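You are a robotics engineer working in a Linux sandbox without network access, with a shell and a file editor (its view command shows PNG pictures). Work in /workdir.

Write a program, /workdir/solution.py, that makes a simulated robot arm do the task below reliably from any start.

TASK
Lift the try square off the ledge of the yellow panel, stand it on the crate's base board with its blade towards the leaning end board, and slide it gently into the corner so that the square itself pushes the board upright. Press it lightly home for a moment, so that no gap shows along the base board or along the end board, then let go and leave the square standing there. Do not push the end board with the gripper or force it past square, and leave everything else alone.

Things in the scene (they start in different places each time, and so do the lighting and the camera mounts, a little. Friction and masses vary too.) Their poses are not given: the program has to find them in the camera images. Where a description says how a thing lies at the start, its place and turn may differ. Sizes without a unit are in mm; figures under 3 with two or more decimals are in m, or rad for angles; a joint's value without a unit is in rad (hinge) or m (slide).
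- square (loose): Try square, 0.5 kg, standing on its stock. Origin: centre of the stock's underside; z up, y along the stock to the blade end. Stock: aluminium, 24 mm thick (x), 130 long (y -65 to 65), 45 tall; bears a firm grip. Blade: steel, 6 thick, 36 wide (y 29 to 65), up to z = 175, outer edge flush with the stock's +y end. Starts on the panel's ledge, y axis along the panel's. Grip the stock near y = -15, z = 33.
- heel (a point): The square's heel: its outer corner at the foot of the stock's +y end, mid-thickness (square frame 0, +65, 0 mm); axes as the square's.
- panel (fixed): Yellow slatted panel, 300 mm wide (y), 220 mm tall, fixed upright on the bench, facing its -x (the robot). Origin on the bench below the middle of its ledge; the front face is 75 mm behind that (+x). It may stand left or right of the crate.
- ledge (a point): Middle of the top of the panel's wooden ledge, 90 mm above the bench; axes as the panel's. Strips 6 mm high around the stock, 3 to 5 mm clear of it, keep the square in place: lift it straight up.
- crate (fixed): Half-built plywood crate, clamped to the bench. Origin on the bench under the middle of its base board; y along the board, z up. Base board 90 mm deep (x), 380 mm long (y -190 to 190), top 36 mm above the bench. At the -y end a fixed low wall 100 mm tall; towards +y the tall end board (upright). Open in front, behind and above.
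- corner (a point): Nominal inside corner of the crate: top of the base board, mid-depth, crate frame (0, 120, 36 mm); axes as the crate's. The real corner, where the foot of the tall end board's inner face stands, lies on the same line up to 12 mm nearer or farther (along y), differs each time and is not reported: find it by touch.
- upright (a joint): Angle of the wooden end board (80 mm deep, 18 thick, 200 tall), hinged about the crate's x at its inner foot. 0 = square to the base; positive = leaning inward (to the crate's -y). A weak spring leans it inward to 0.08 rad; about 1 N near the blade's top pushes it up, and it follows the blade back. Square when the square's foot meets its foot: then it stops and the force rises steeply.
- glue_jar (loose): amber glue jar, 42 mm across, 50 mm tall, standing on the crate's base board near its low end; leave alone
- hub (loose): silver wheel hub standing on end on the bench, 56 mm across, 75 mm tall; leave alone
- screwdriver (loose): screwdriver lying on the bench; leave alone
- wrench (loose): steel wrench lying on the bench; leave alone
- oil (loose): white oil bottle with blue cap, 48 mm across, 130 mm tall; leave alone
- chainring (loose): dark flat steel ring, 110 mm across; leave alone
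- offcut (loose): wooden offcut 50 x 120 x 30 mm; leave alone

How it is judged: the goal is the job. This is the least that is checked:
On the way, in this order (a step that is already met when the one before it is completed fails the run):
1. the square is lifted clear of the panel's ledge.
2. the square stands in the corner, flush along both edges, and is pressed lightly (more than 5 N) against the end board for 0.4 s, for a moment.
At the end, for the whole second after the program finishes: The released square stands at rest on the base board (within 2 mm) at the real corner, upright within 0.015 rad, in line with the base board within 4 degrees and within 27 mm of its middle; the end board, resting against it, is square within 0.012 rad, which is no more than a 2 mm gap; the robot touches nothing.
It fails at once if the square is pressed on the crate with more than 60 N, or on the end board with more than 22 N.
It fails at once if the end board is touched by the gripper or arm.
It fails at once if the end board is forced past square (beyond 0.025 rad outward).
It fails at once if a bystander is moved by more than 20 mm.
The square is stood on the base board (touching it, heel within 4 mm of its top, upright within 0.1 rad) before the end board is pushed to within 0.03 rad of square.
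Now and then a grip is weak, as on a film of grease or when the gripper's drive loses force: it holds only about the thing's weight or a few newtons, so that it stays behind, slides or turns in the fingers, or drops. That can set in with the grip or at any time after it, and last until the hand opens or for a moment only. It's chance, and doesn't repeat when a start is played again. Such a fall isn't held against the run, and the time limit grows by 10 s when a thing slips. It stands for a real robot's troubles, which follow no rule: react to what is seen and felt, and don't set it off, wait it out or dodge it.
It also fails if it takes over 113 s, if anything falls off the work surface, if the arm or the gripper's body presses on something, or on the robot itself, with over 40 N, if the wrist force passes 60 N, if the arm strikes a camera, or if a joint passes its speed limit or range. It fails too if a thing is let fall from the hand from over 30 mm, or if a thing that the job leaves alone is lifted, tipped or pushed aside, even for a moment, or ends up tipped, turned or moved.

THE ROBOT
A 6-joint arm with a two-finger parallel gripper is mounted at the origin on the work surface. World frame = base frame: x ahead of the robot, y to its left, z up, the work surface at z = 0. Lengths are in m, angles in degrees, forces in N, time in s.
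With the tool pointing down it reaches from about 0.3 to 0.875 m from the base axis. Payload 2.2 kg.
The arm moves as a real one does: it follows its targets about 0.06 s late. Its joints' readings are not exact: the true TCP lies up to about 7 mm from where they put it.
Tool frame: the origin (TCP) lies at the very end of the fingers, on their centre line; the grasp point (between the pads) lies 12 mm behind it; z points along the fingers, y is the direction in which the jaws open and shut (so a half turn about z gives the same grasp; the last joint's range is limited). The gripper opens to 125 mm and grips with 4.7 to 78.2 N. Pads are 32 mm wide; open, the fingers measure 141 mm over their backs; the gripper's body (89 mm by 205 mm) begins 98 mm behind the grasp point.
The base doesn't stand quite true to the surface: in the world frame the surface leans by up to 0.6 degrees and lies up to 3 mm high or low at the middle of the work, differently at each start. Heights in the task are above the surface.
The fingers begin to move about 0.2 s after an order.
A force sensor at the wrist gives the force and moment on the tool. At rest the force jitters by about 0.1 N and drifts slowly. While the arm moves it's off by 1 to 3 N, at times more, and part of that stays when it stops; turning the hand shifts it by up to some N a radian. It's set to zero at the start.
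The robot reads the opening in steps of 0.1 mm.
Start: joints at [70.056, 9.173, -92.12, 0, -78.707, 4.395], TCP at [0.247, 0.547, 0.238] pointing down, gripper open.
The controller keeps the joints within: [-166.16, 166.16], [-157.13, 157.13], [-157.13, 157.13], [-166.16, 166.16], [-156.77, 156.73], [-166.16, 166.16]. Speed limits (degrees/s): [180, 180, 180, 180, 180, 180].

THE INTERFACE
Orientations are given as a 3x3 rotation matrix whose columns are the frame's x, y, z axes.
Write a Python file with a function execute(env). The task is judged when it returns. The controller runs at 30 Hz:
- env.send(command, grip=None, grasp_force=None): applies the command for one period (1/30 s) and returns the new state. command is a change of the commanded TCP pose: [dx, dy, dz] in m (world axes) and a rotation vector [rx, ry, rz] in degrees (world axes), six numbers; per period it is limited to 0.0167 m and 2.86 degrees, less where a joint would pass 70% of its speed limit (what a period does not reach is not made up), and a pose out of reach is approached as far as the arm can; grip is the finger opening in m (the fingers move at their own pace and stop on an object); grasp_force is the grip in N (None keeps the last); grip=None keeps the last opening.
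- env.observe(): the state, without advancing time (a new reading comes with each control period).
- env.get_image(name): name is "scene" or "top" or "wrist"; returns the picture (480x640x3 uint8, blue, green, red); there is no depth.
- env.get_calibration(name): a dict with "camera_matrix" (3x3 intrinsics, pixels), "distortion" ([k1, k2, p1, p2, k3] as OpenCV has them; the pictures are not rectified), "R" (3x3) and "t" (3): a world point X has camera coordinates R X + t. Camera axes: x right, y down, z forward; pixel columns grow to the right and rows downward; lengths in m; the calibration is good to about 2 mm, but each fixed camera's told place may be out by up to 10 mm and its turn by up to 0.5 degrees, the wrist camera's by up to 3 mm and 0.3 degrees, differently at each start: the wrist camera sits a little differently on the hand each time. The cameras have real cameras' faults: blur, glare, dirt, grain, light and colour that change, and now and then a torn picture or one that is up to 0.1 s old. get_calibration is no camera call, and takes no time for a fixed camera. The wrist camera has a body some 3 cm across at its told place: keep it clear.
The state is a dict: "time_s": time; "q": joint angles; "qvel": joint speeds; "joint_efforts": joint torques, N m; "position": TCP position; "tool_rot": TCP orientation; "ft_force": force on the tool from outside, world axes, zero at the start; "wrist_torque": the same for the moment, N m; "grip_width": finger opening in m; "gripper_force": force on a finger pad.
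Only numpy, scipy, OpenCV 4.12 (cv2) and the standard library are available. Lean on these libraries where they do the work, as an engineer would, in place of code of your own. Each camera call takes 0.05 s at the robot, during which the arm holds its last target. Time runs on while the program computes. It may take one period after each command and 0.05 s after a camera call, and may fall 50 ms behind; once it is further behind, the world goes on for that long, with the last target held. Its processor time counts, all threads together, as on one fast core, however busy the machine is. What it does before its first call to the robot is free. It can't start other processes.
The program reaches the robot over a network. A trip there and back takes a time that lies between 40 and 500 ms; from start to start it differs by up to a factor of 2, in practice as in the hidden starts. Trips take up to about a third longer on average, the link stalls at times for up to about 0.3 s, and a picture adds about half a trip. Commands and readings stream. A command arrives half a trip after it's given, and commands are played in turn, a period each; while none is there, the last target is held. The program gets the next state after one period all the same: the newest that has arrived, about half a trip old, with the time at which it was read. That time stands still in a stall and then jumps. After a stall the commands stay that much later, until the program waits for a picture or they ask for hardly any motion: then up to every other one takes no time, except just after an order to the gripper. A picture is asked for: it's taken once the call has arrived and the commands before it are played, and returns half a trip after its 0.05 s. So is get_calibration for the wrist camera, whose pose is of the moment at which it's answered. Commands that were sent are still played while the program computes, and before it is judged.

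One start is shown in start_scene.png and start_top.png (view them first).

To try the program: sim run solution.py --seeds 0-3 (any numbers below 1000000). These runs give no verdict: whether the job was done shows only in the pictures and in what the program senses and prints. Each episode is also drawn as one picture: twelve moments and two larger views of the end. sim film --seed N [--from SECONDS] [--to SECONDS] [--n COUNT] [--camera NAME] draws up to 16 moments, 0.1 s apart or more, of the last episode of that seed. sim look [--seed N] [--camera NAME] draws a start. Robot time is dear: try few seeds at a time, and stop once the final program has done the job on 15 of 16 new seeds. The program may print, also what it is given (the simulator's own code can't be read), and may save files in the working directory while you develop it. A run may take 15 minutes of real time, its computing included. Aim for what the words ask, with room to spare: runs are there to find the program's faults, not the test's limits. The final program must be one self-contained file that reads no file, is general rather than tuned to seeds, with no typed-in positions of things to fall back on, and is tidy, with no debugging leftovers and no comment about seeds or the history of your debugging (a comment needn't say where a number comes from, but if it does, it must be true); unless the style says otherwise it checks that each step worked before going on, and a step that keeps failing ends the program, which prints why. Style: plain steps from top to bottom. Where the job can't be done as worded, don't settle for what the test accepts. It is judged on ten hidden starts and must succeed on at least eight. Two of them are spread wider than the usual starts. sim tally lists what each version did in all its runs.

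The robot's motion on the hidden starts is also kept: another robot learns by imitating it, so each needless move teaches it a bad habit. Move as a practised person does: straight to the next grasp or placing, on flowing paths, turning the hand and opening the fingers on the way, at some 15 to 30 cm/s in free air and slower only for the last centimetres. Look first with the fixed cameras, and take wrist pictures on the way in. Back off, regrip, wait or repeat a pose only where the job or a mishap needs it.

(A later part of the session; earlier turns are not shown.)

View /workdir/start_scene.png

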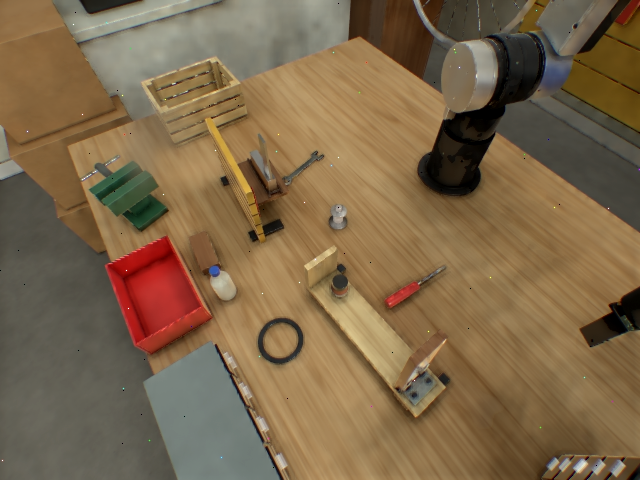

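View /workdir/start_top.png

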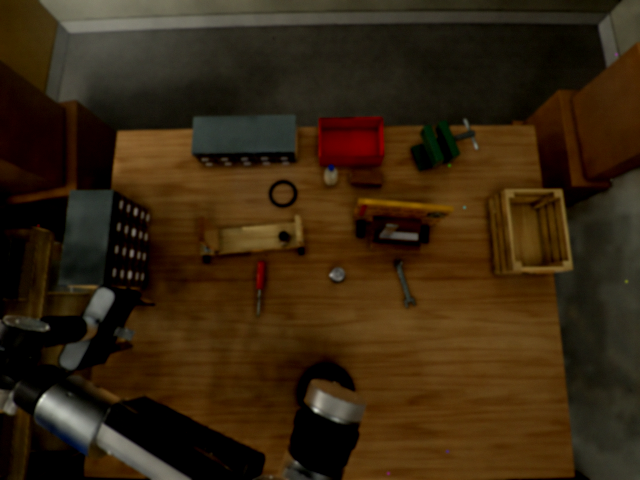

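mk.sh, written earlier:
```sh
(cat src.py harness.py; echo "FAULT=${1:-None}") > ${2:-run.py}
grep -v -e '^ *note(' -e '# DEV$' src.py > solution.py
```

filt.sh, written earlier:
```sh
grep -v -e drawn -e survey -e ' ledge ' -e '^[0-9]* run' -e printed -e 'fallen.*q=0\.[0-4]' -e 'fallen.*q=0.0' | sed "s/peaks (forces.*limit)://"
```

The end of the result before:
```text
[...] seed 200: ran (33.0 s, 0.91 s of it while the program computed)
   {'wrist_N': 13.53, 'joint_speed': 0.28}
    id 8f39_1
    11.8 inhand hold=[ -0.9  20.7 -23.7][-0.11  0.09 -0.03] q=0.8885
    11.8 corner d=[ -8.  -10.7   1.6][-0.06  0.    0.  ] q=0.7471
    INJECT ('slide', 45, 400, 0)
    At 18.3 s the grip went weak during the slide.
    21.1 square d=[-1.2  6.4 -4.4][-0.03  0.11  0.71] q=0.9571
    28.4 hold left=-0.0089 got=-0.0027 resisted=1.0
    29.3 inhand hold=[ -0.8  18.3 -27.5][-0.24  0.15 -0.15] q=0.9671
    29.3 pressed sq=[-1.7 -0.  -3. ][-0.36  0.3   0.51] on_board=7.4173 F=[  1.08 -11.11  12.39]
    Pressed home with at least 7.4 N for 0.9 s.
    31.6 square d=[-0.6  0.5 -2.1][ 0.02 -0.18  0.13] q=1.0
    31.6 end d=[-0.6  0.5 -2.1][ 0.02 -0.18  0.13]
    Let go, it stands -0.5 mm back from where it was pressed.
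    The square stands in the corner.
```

```bash
cd /workdir; sh mk.sh; grep -n -e 'note(' -e DEV -e seed solution.py; awk 'length>120' solution.py; python3 -m pyflakes solution.py 2>/dev/null; sim run solution.py --seeds 300-315
```

```text
seed 300: ran (22.16 s, 0.92 s of it while the program computed)
  peaks (forces smoothed over 0.04 s; joint_speed as a share of its limit): {'wrist_N': 11.69, 'joint_speed': 0.34}
  printed:
    Pressed home with at least 7.6 N for 0.8 s.
    Let go, it stands -0.3 mm back from where it was pressed.
    The square stands in the corner.
seed 301: ran (29.56 s, 1.38 s of it while the program computed)
  peaks (forces smoothed over 0.04 s; joint_speed as a share of its limit): {'wrist_N': 11.29, 'joint_speed': 0.24}
  printed:
    At 8.1 s the square did not come up with the hand.
    Pressed home with at least 7.5 N for 0.8 s.
    Let go, it stands -0.5 mm back from where it was pressed.
    The square stands in the corner.
seed 302: ran (26.18 s, 1.26 s of it while the program computed)
  peaks (forces smoothed over 0.04 s; joint_speed as a share of its limit): {'wrist_N': 11.94, 'joint_speed': 0.3}
  printed:
    Pressed home with at least 7.9 N for 1.0 s.
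    Let go, it stands 0.9 mm back from where it was pressed.
    The square stands in the corner.
seed 303: ran (22.67 s, 0.91 s of it while the program computed)
  peaks (forces smoothed over 0.04 s; joint_speed as a share of its limit): {'wrist_N': 9.77, 'joint_speed': 0.33}
  printed:
    Pressed home with at least 7.7 N for 0.9 s.
    Let go, it stands -0.9 mm back from where it was pressed.
    The square stands in the corner.
seed 304: ran (39.04 s, 1.72 s of it while the program computed)
  peaks (forces smoothed over 0.04 s; joint_speed as a share of its limit): {'wrist_N': 13.78, 'joint_speed': 0.26}
  printed:
    At 10.2 s the square did not come up with the hand.
    At 16.2 s the square did not come up with the hand.
    Pressed home with at least 7.7 N for 1.0 s.
    Let go, it stands -0.1 mm back from where it was pressed.
    The square stands in the corner.
seed 305: ran (23.76 s, 1.21 s of it while the program computed)
  peaks (forces smoothed over 0.04 s; joint_speed as a share of its limit): {'wrist_N': 11.35, 'joint_speed': 0.27}
  printed:
    Pressed home with at least 7.5 N for 0.8 s.
    Let go, it stands -0.1 mm back from where it was pressed.
    The square stands in the corner.
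seed 306: ran (24.25 s, 1.11 s of it while the program computed)
  peaks (forces smoothed over 0.04 s; joint_speed as a share of its limit): {'wrist_N': 12.1, 'joint_speed': 0.25}
  printed:
    Pressed home with at least 7.5 N for 1.0 s.
    Let go, it stands -0.6 mm back from where it was pressed.
    The square stands in the corner.
seed 307: ran (24.82 s, 0.97 s of it while the program computed)
  peaks (forces smoothed over 0.04 s; joint_speed as a share of its limit): {'wrist_N': 10.64, 'joint_speed': 0.31}
  printed:
    Pressed home with at least 7.5 N for 0.8 s.
    Let go, it stands -0.1 mm back from where it was pressed.
    The square stands in the corner.
seed 308: ran (22.62 s, 1.32 s of it while the program computed)
  peaks (forces smoothed over 0.04 s; joint_speed as a share of its limit): {'wrist_N': 10.61, 'joint_speed': 0.28}
  printed:
    Pressed home with at least 7.5 N for 0.8 s.
    Let go, it stands -0.6 mm back from where it was pressed.
    The square stands in the corner.
seed 309: ran (25.14 s, 0.92 s of it while the program computed)
  peaks (forces smoothed over 0.04 s; joint_speed as a share of its limit): {'wrist_N': 17.91, 'joint_speed': 0.29}
  printed:
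    Pressed home with at least 7.8 N for 0.9 s.
    Let go, it stands 0.2 mm back from where it was pressed.
    The square stands in the corner.
seed 310: ran (27.39 s, 1.5 s of it while the program computed)
  peaks (forces smoothed over 0.04 s; joint_speed as a share of its limit): {'wrist_N': 12.33, 'joint_speed': 0.29}
  printed:
    Pressed home with at least 7.6 N for 0.9 s.
    Let go, it stands -0.7 mm back from where it was pressed.
    The square stands in the corner.
seed 311: ran (26.92 s, 2.11 s of it while the program computed)
  peaks (forces smoothed over 0.04 s; joint_speed as a share of its limit): {'wrist_N': 13.43, 'joint_speed': 0.27}
  printed:
    Pressed home with at least 7.6 N for 0.7 s.
    Let go, it stands -0.3 mm back from where it was pressed.
    The square stands in the corner.
seed 312: ran (25.82 s, 0.88 s of it while the program computed)
  peaks (forces smoothed over 0.04 s; joint_speed as a share of its limit): {'wrist_N': 13.47, 'joint_speed': 0.27}
  printed:
    Pressed home with at least 7.4 N for 0.8 s.
    Let go, it stands -0.8 mm back from where it was pressed.
    The square stands in the corner.
seed 313: ran (25.98 s, 0.69 s of it while the program computed)
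  peaks (forces smoothed over 0.04 s; joint_speed as a share of its limit): {'wrist_N': 12.87, 'joint_speed': 0.28}
  printed:
    Pressed home with at least 7.7 N for 0.9 s.
    Let go, it stands -0.5 mm back from where it was pressed.
    The square stands in the corner.
seed 314: ran (23.02 s, 0.92 s of it while the program computed)
  peaks (forces smoothed over 0.04 s; joint_speed as a share of its limit): {'wrist_N': 10.87, 'joint_speed': 0.25}
  printed:
    Pressed home with at least 7.9 N for 0.9 s.
    Let go, it stands -0.4 mm back from where it was pressed.
    The square stands in the corner.
seed 315: ran (55.13 s, 1.54 s of it while the program computed)
  peaks (forces smoothed over 0.04 s; joint_speed as a share of its limit): {'wrist_N': 14.47, 'joint_speed': 0.27}
  printed:
    At 10.2 s the square did not come up with the hand.
    At 31.1 s the square was not pressed home.
    At 41.5 s the square was not pressed home.
    Pressed home with at least 7.7 N for 1.0 s.
    Let go, it stands -0.2 mm back from where it was pressed.
    The square stands in the corner.
seed 300 drawn, picture: /workdir/pics/film_93_300.png
seed 301 drawn, picture: /workdir/pics/film_93_301.png
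seed 302 drawn, picture: /workdir/pics/film_93_302.png
seed 303 drawn, picture: /workdir/pics/film_93_303.png
seed 304 drawn, picture: /workdir/pics/film_93_304.png
seed 305 drawn, picture: /workdir/pics/film_93_305.png
seed 306 drawn, picture: /workdir/pics/film_93_306.png
seed 307 drawn, picture: /workdir/pics/film_93_307.png
seed 308 drawn, picture: /workdir/pics/film_93_308.png
seed 309 drawn, picture: /workdir/pics/film_93_309.png
seed 310 drawn, picture: /workdir/pics/film_93_310.png
seed 311 drawn, picture: /workdir/pics/film_93_311.png
seed 312 drawn, picture: /workdir/pics/film_93_312.png
seed 313 drawn, picture: /workdir/pics/film_93_313.png
seed 314 drawn, picture: /workdir/pics/film_93_314.png
seed 315 drawn, picture: /workdir/pics/film_93_315.png
16 run
```

```bash
cd /workdir; sim film --seed 315 --from 23 --to 42 --n 16 --camera wrist; sim film --seed 304 --from 8.5 --to 17 --n 16 --camera wrist
```

View /workdir/pics/film_93_315.png

```text
picture: /workdir/pics/part_5_315.png
picture: /workdir/pics/part_6_304.png
```

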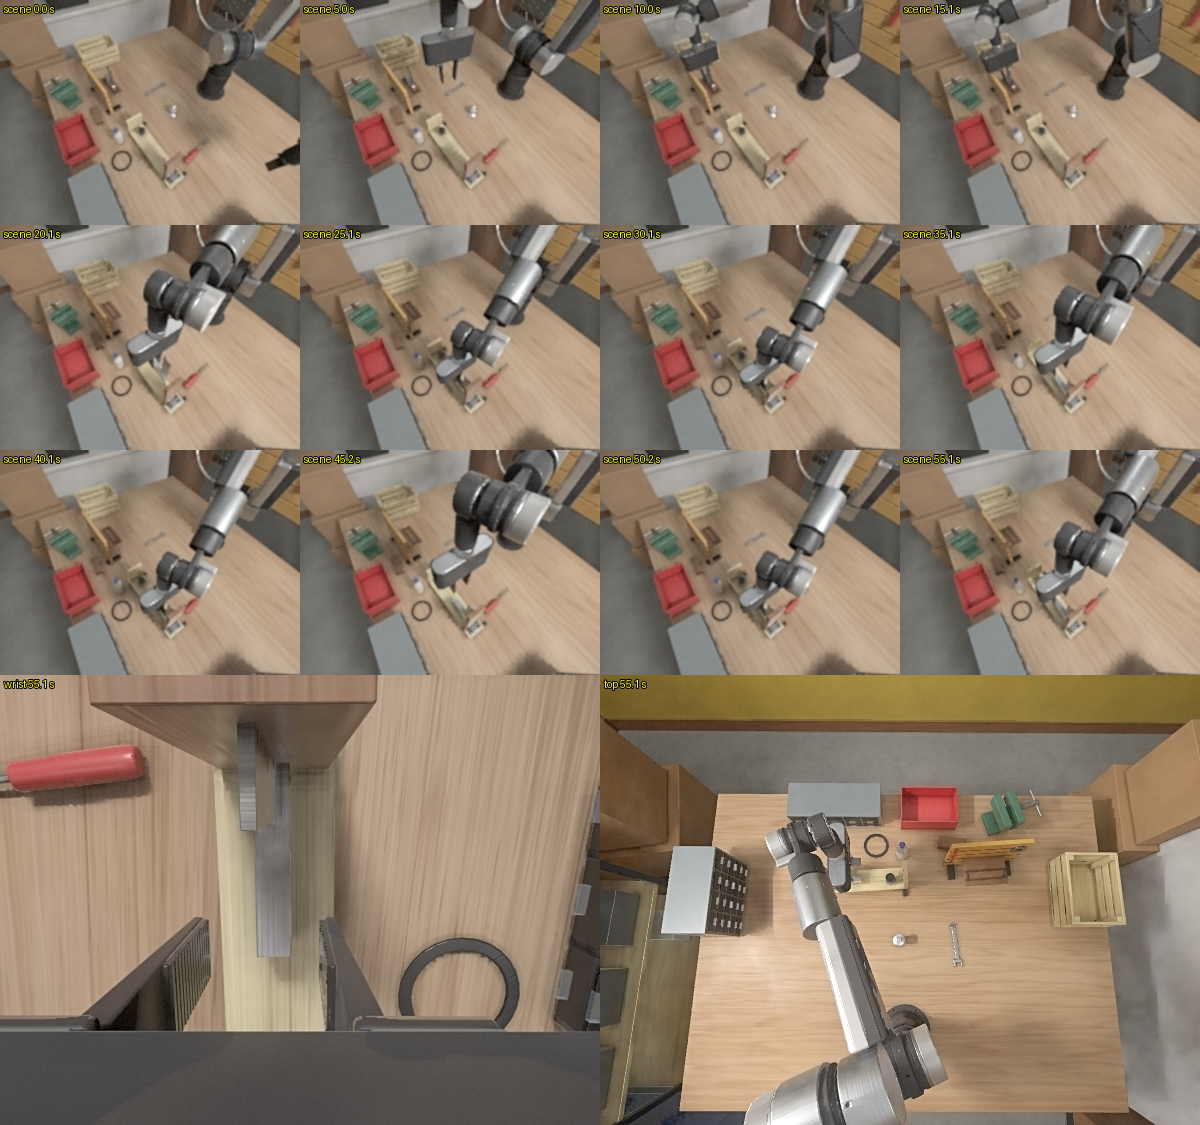

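View /workdir/pics/part_5_315.png

View /workdir/pics/part_6_304.png

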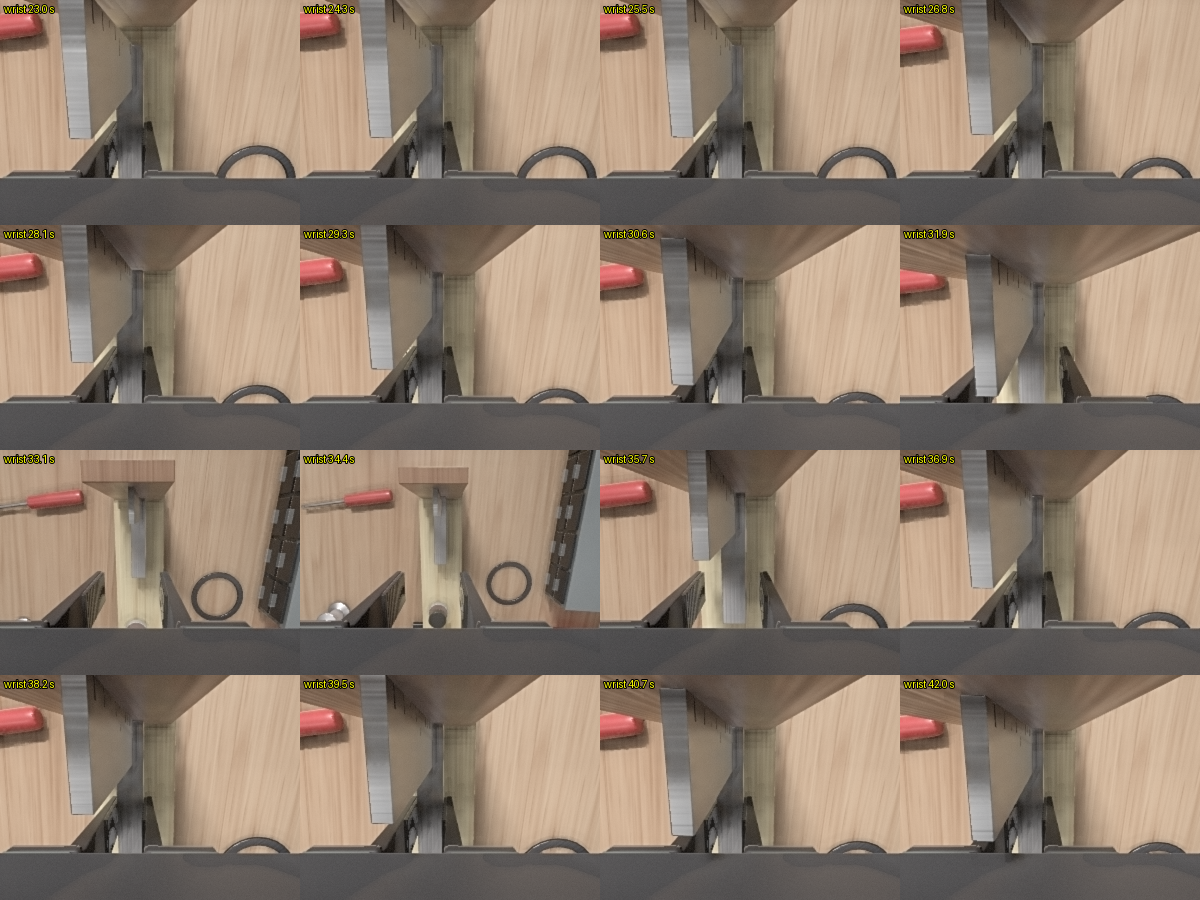

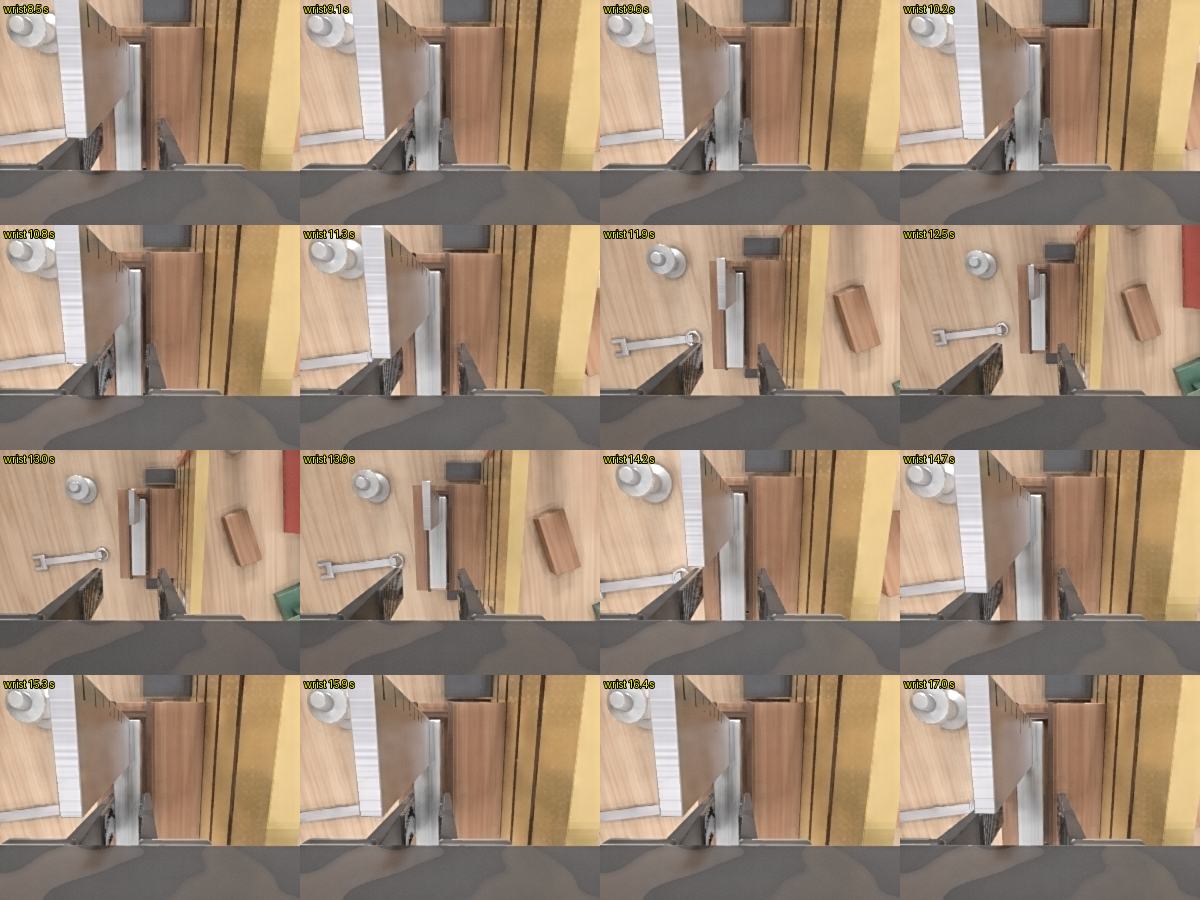

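```bash
cd /workdir; sim run run.py --seeds 304 | sh filt.sh;  sim run run.py --seeds 315 | sh filt.sh
```

```text
seed 304: ran (35.66 s, 1.17 s of it while the program computed)
   {'wrist_N': 13.71, 'joint_speed': 0.26}
    id df1f_0
    12.4 inhand hold=[ -1.3  20.9 -25.9][ 0.03  0.   -0.03] q=0.979
    12.5 corner d=[-0.7 -7.9 -1.1][ 0.09 -0.01  0.11] q=0.8885
    21.2 hold left=-0.0062 got=-0.005 resisted=0.0
    21.8 inhand hold=[ -1.2  14.6 -25. ][-0.43 -0.05  0.02] q=0.9727
    21.8 pressed sq=[ 1.   0.5 -0.7][-0.21 -0.13 -0.01] on_board=2.1825 F=[ 1.55 -3.7   4.33]
    At 21.7 s the square was not pressed home.
    24.6 square d=[ 1.2 11.6 -3.2][-0.08 -0.11  0.28] q=0.972
    30.9 hold left=-0.0085 got=-0.0017 resisted=1.0
    31.9 inhand hold=[ -1.3  19.2 -26. ][ 0.06  0.12 -0.1 ] q=0.9339
    31.9 pressed sq=[ 0.1 -0.2 -1. ][-0.27  0.05  0.18] on_board=7.6455 F=[ -0.44 -11.49  12.15]
    Pressed home with at least 7.6 N for 0.9 s.
    34.2 square d=[-0.6  0.4 -1.6][ 0.03 -0.04 -0.3 ] q=0.9814
    34.2 end d=[-0.6  0.4 -1.6][ 0.03 -0.04 -0.3 ]
    Let go, it stands -0.4 mm back from where it was pressed.
    The square stands in the corner.
seed 315: ran (33.33 s, 1.46 s of it while the program computed)
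   {'wrist_N': 11.45, 'joint_speed': 0.27}
    id f24a_0
    9.5 back lifted=-0.0 F=[-0.09 -0.07  0.74] M=-0.0186 g=15.3675
    At 10.4 s the square did not come up with the hand.
    13.0 square d=[ 1.2  0.3 -1.4][0.04 0.17 0.16] q=0.9321
    19.2 inhand hold=[  0.6  20.6 -23.1][-0.07 -0.03 -0.08] q=0.7736
    19.5 inhand hold=[  0.6  20.8 -23.6][-0.01  0.   -0.03] q=0.7217
    19.5 corner d=[-9.8  4.9 -0. ][0.02 0.01 0.15] q=0.7111
    28.6 hold left=-0.0035 got=0.0007 resisted=1.0
    29.6 inhand hold=[  0.6  20.4 -23.1][-0.23  0.07 -0.05] q=0.974
    29.6 pressed sq=[ 0.4 -0.9 -0.3][-0.25  0.12 -0.07] on_board=7.6412 F=[  0.49 -10.9    8.49]
    Pressed home with at least 7.6 N for 0.9 s.
    31.9 square d=[-0.2  0.3 -3.2][-0.02 -0.03 -0.19] q=0.9317
    31.9 end d=[-0.2  0.3 -3.2][-0.02 -0.03 -0.19]
    Let go, it stands -0.3 mm back from where it was pressed.
    The square stands in the corner.
```

```bash
cd /workdir; python3 -c "
import cv2,numpy as np
ims=[cv2.putText(cv2.resize(cv2.imread(f'pics/film_93_{s}.png')[675:,:600],(480,360)),str(s),(5,350),0,.8,(255,255,255),2) for s in range(300,316)]
cv2.imwrite('pics/ends.png',np.vstack([np.hstack(ims[i:i+4]) for i in range(0,16,4)]))"; sim tally | tail -15; grep -v -e '^ *note(' -e '# DEV$' src.py | cmp - solution.py && echo same
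```

View /workdir/pics/ends.png

```text
versions 1-18: 46 runs
version 19, f2.py: 1 runs, on seeds 28; peak wrist force 28 N, highest fall 0 mm, largest shift of a thing to be left alone 0 mm
version 20, f3.py: 1 runs, on seeds 20; peak wrist force 8 N, highest fall 101 mm, largest shift of a thing to be left alone 0 mm
version 21, f0.py: 1 runs, on seeds 20; peak wrist force 11 N, highest fall 87 mm, largest shift of a thing to be left alone 0 mm
version 22, f1.py: 1 runs, on seeds 28; peak wrist force 10 N, highest fall 0 mm, largest shift of a thing to be left alone 0 mm
version 23, f2.py: 1 runs, on seeds 25; peak wrist force 8 N, highest fall 96 mm, largest shift of a thing to be left alone 34 mm
version 24, f3.py: 1 runs, on seeds 24; peak wrist force 11 N, highest fall 128 mm, largest shift of a thing to be left alone 28 mm
version 25, run.py: 6 runs, on seeds 100-105; peak wrist force 15 N, highest fall 0 mm, largest shift of a thing to be left alone 0 mm
version 26, solution.py: 16 runs, on seeds 200-215; peak wrist force 15 N, highest fall 0 mm, largest shift of a thing to be left alone 0 mm
version 27, run.py: 2 runs, on seeds 200-201; peak wrist force 14 N, highest fall 0 mm, largest shift of a thing to be left alone 0 mm
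version 28, run.py: 1 runs, on seeds 200; peak wrist force 14 N, highest fall 0 mm, largest shift of a thing to be left alone 0 mm
version 29, solution.py as it stands: 16 runs, on seeds 300-315; peak wrist force 18 N, highest fall 0 mm, largest shift of a thing to be left alone 0 mm
version 30, run.py: 2 runs, on seeds 304,315; peak wrist force 14 N, highest fall 0 mm, largest shift of a thing to be left alone 0 mm
same
```

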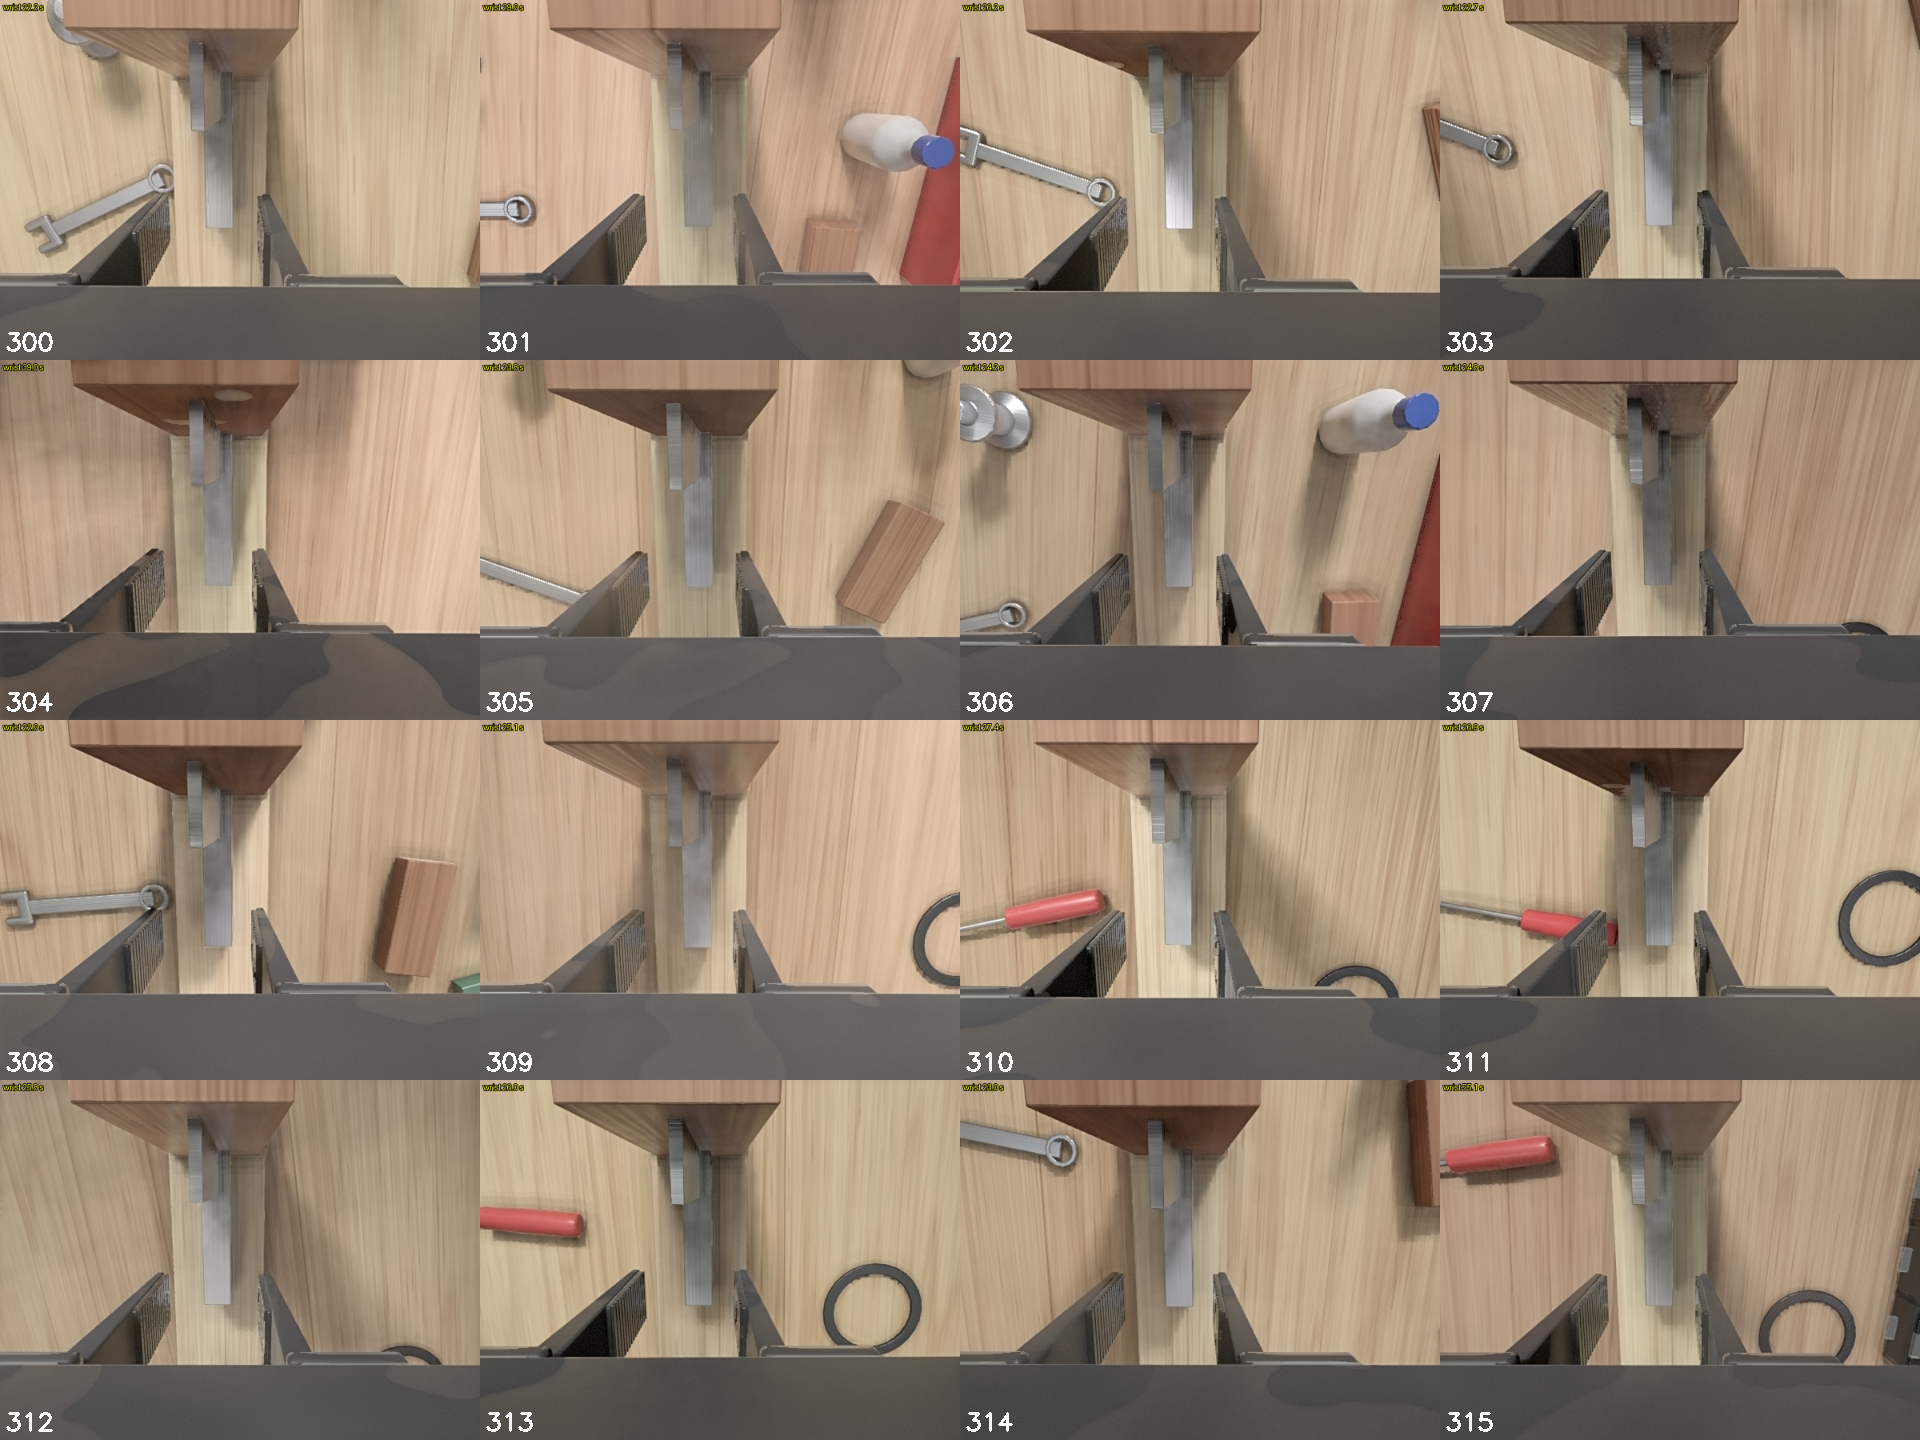

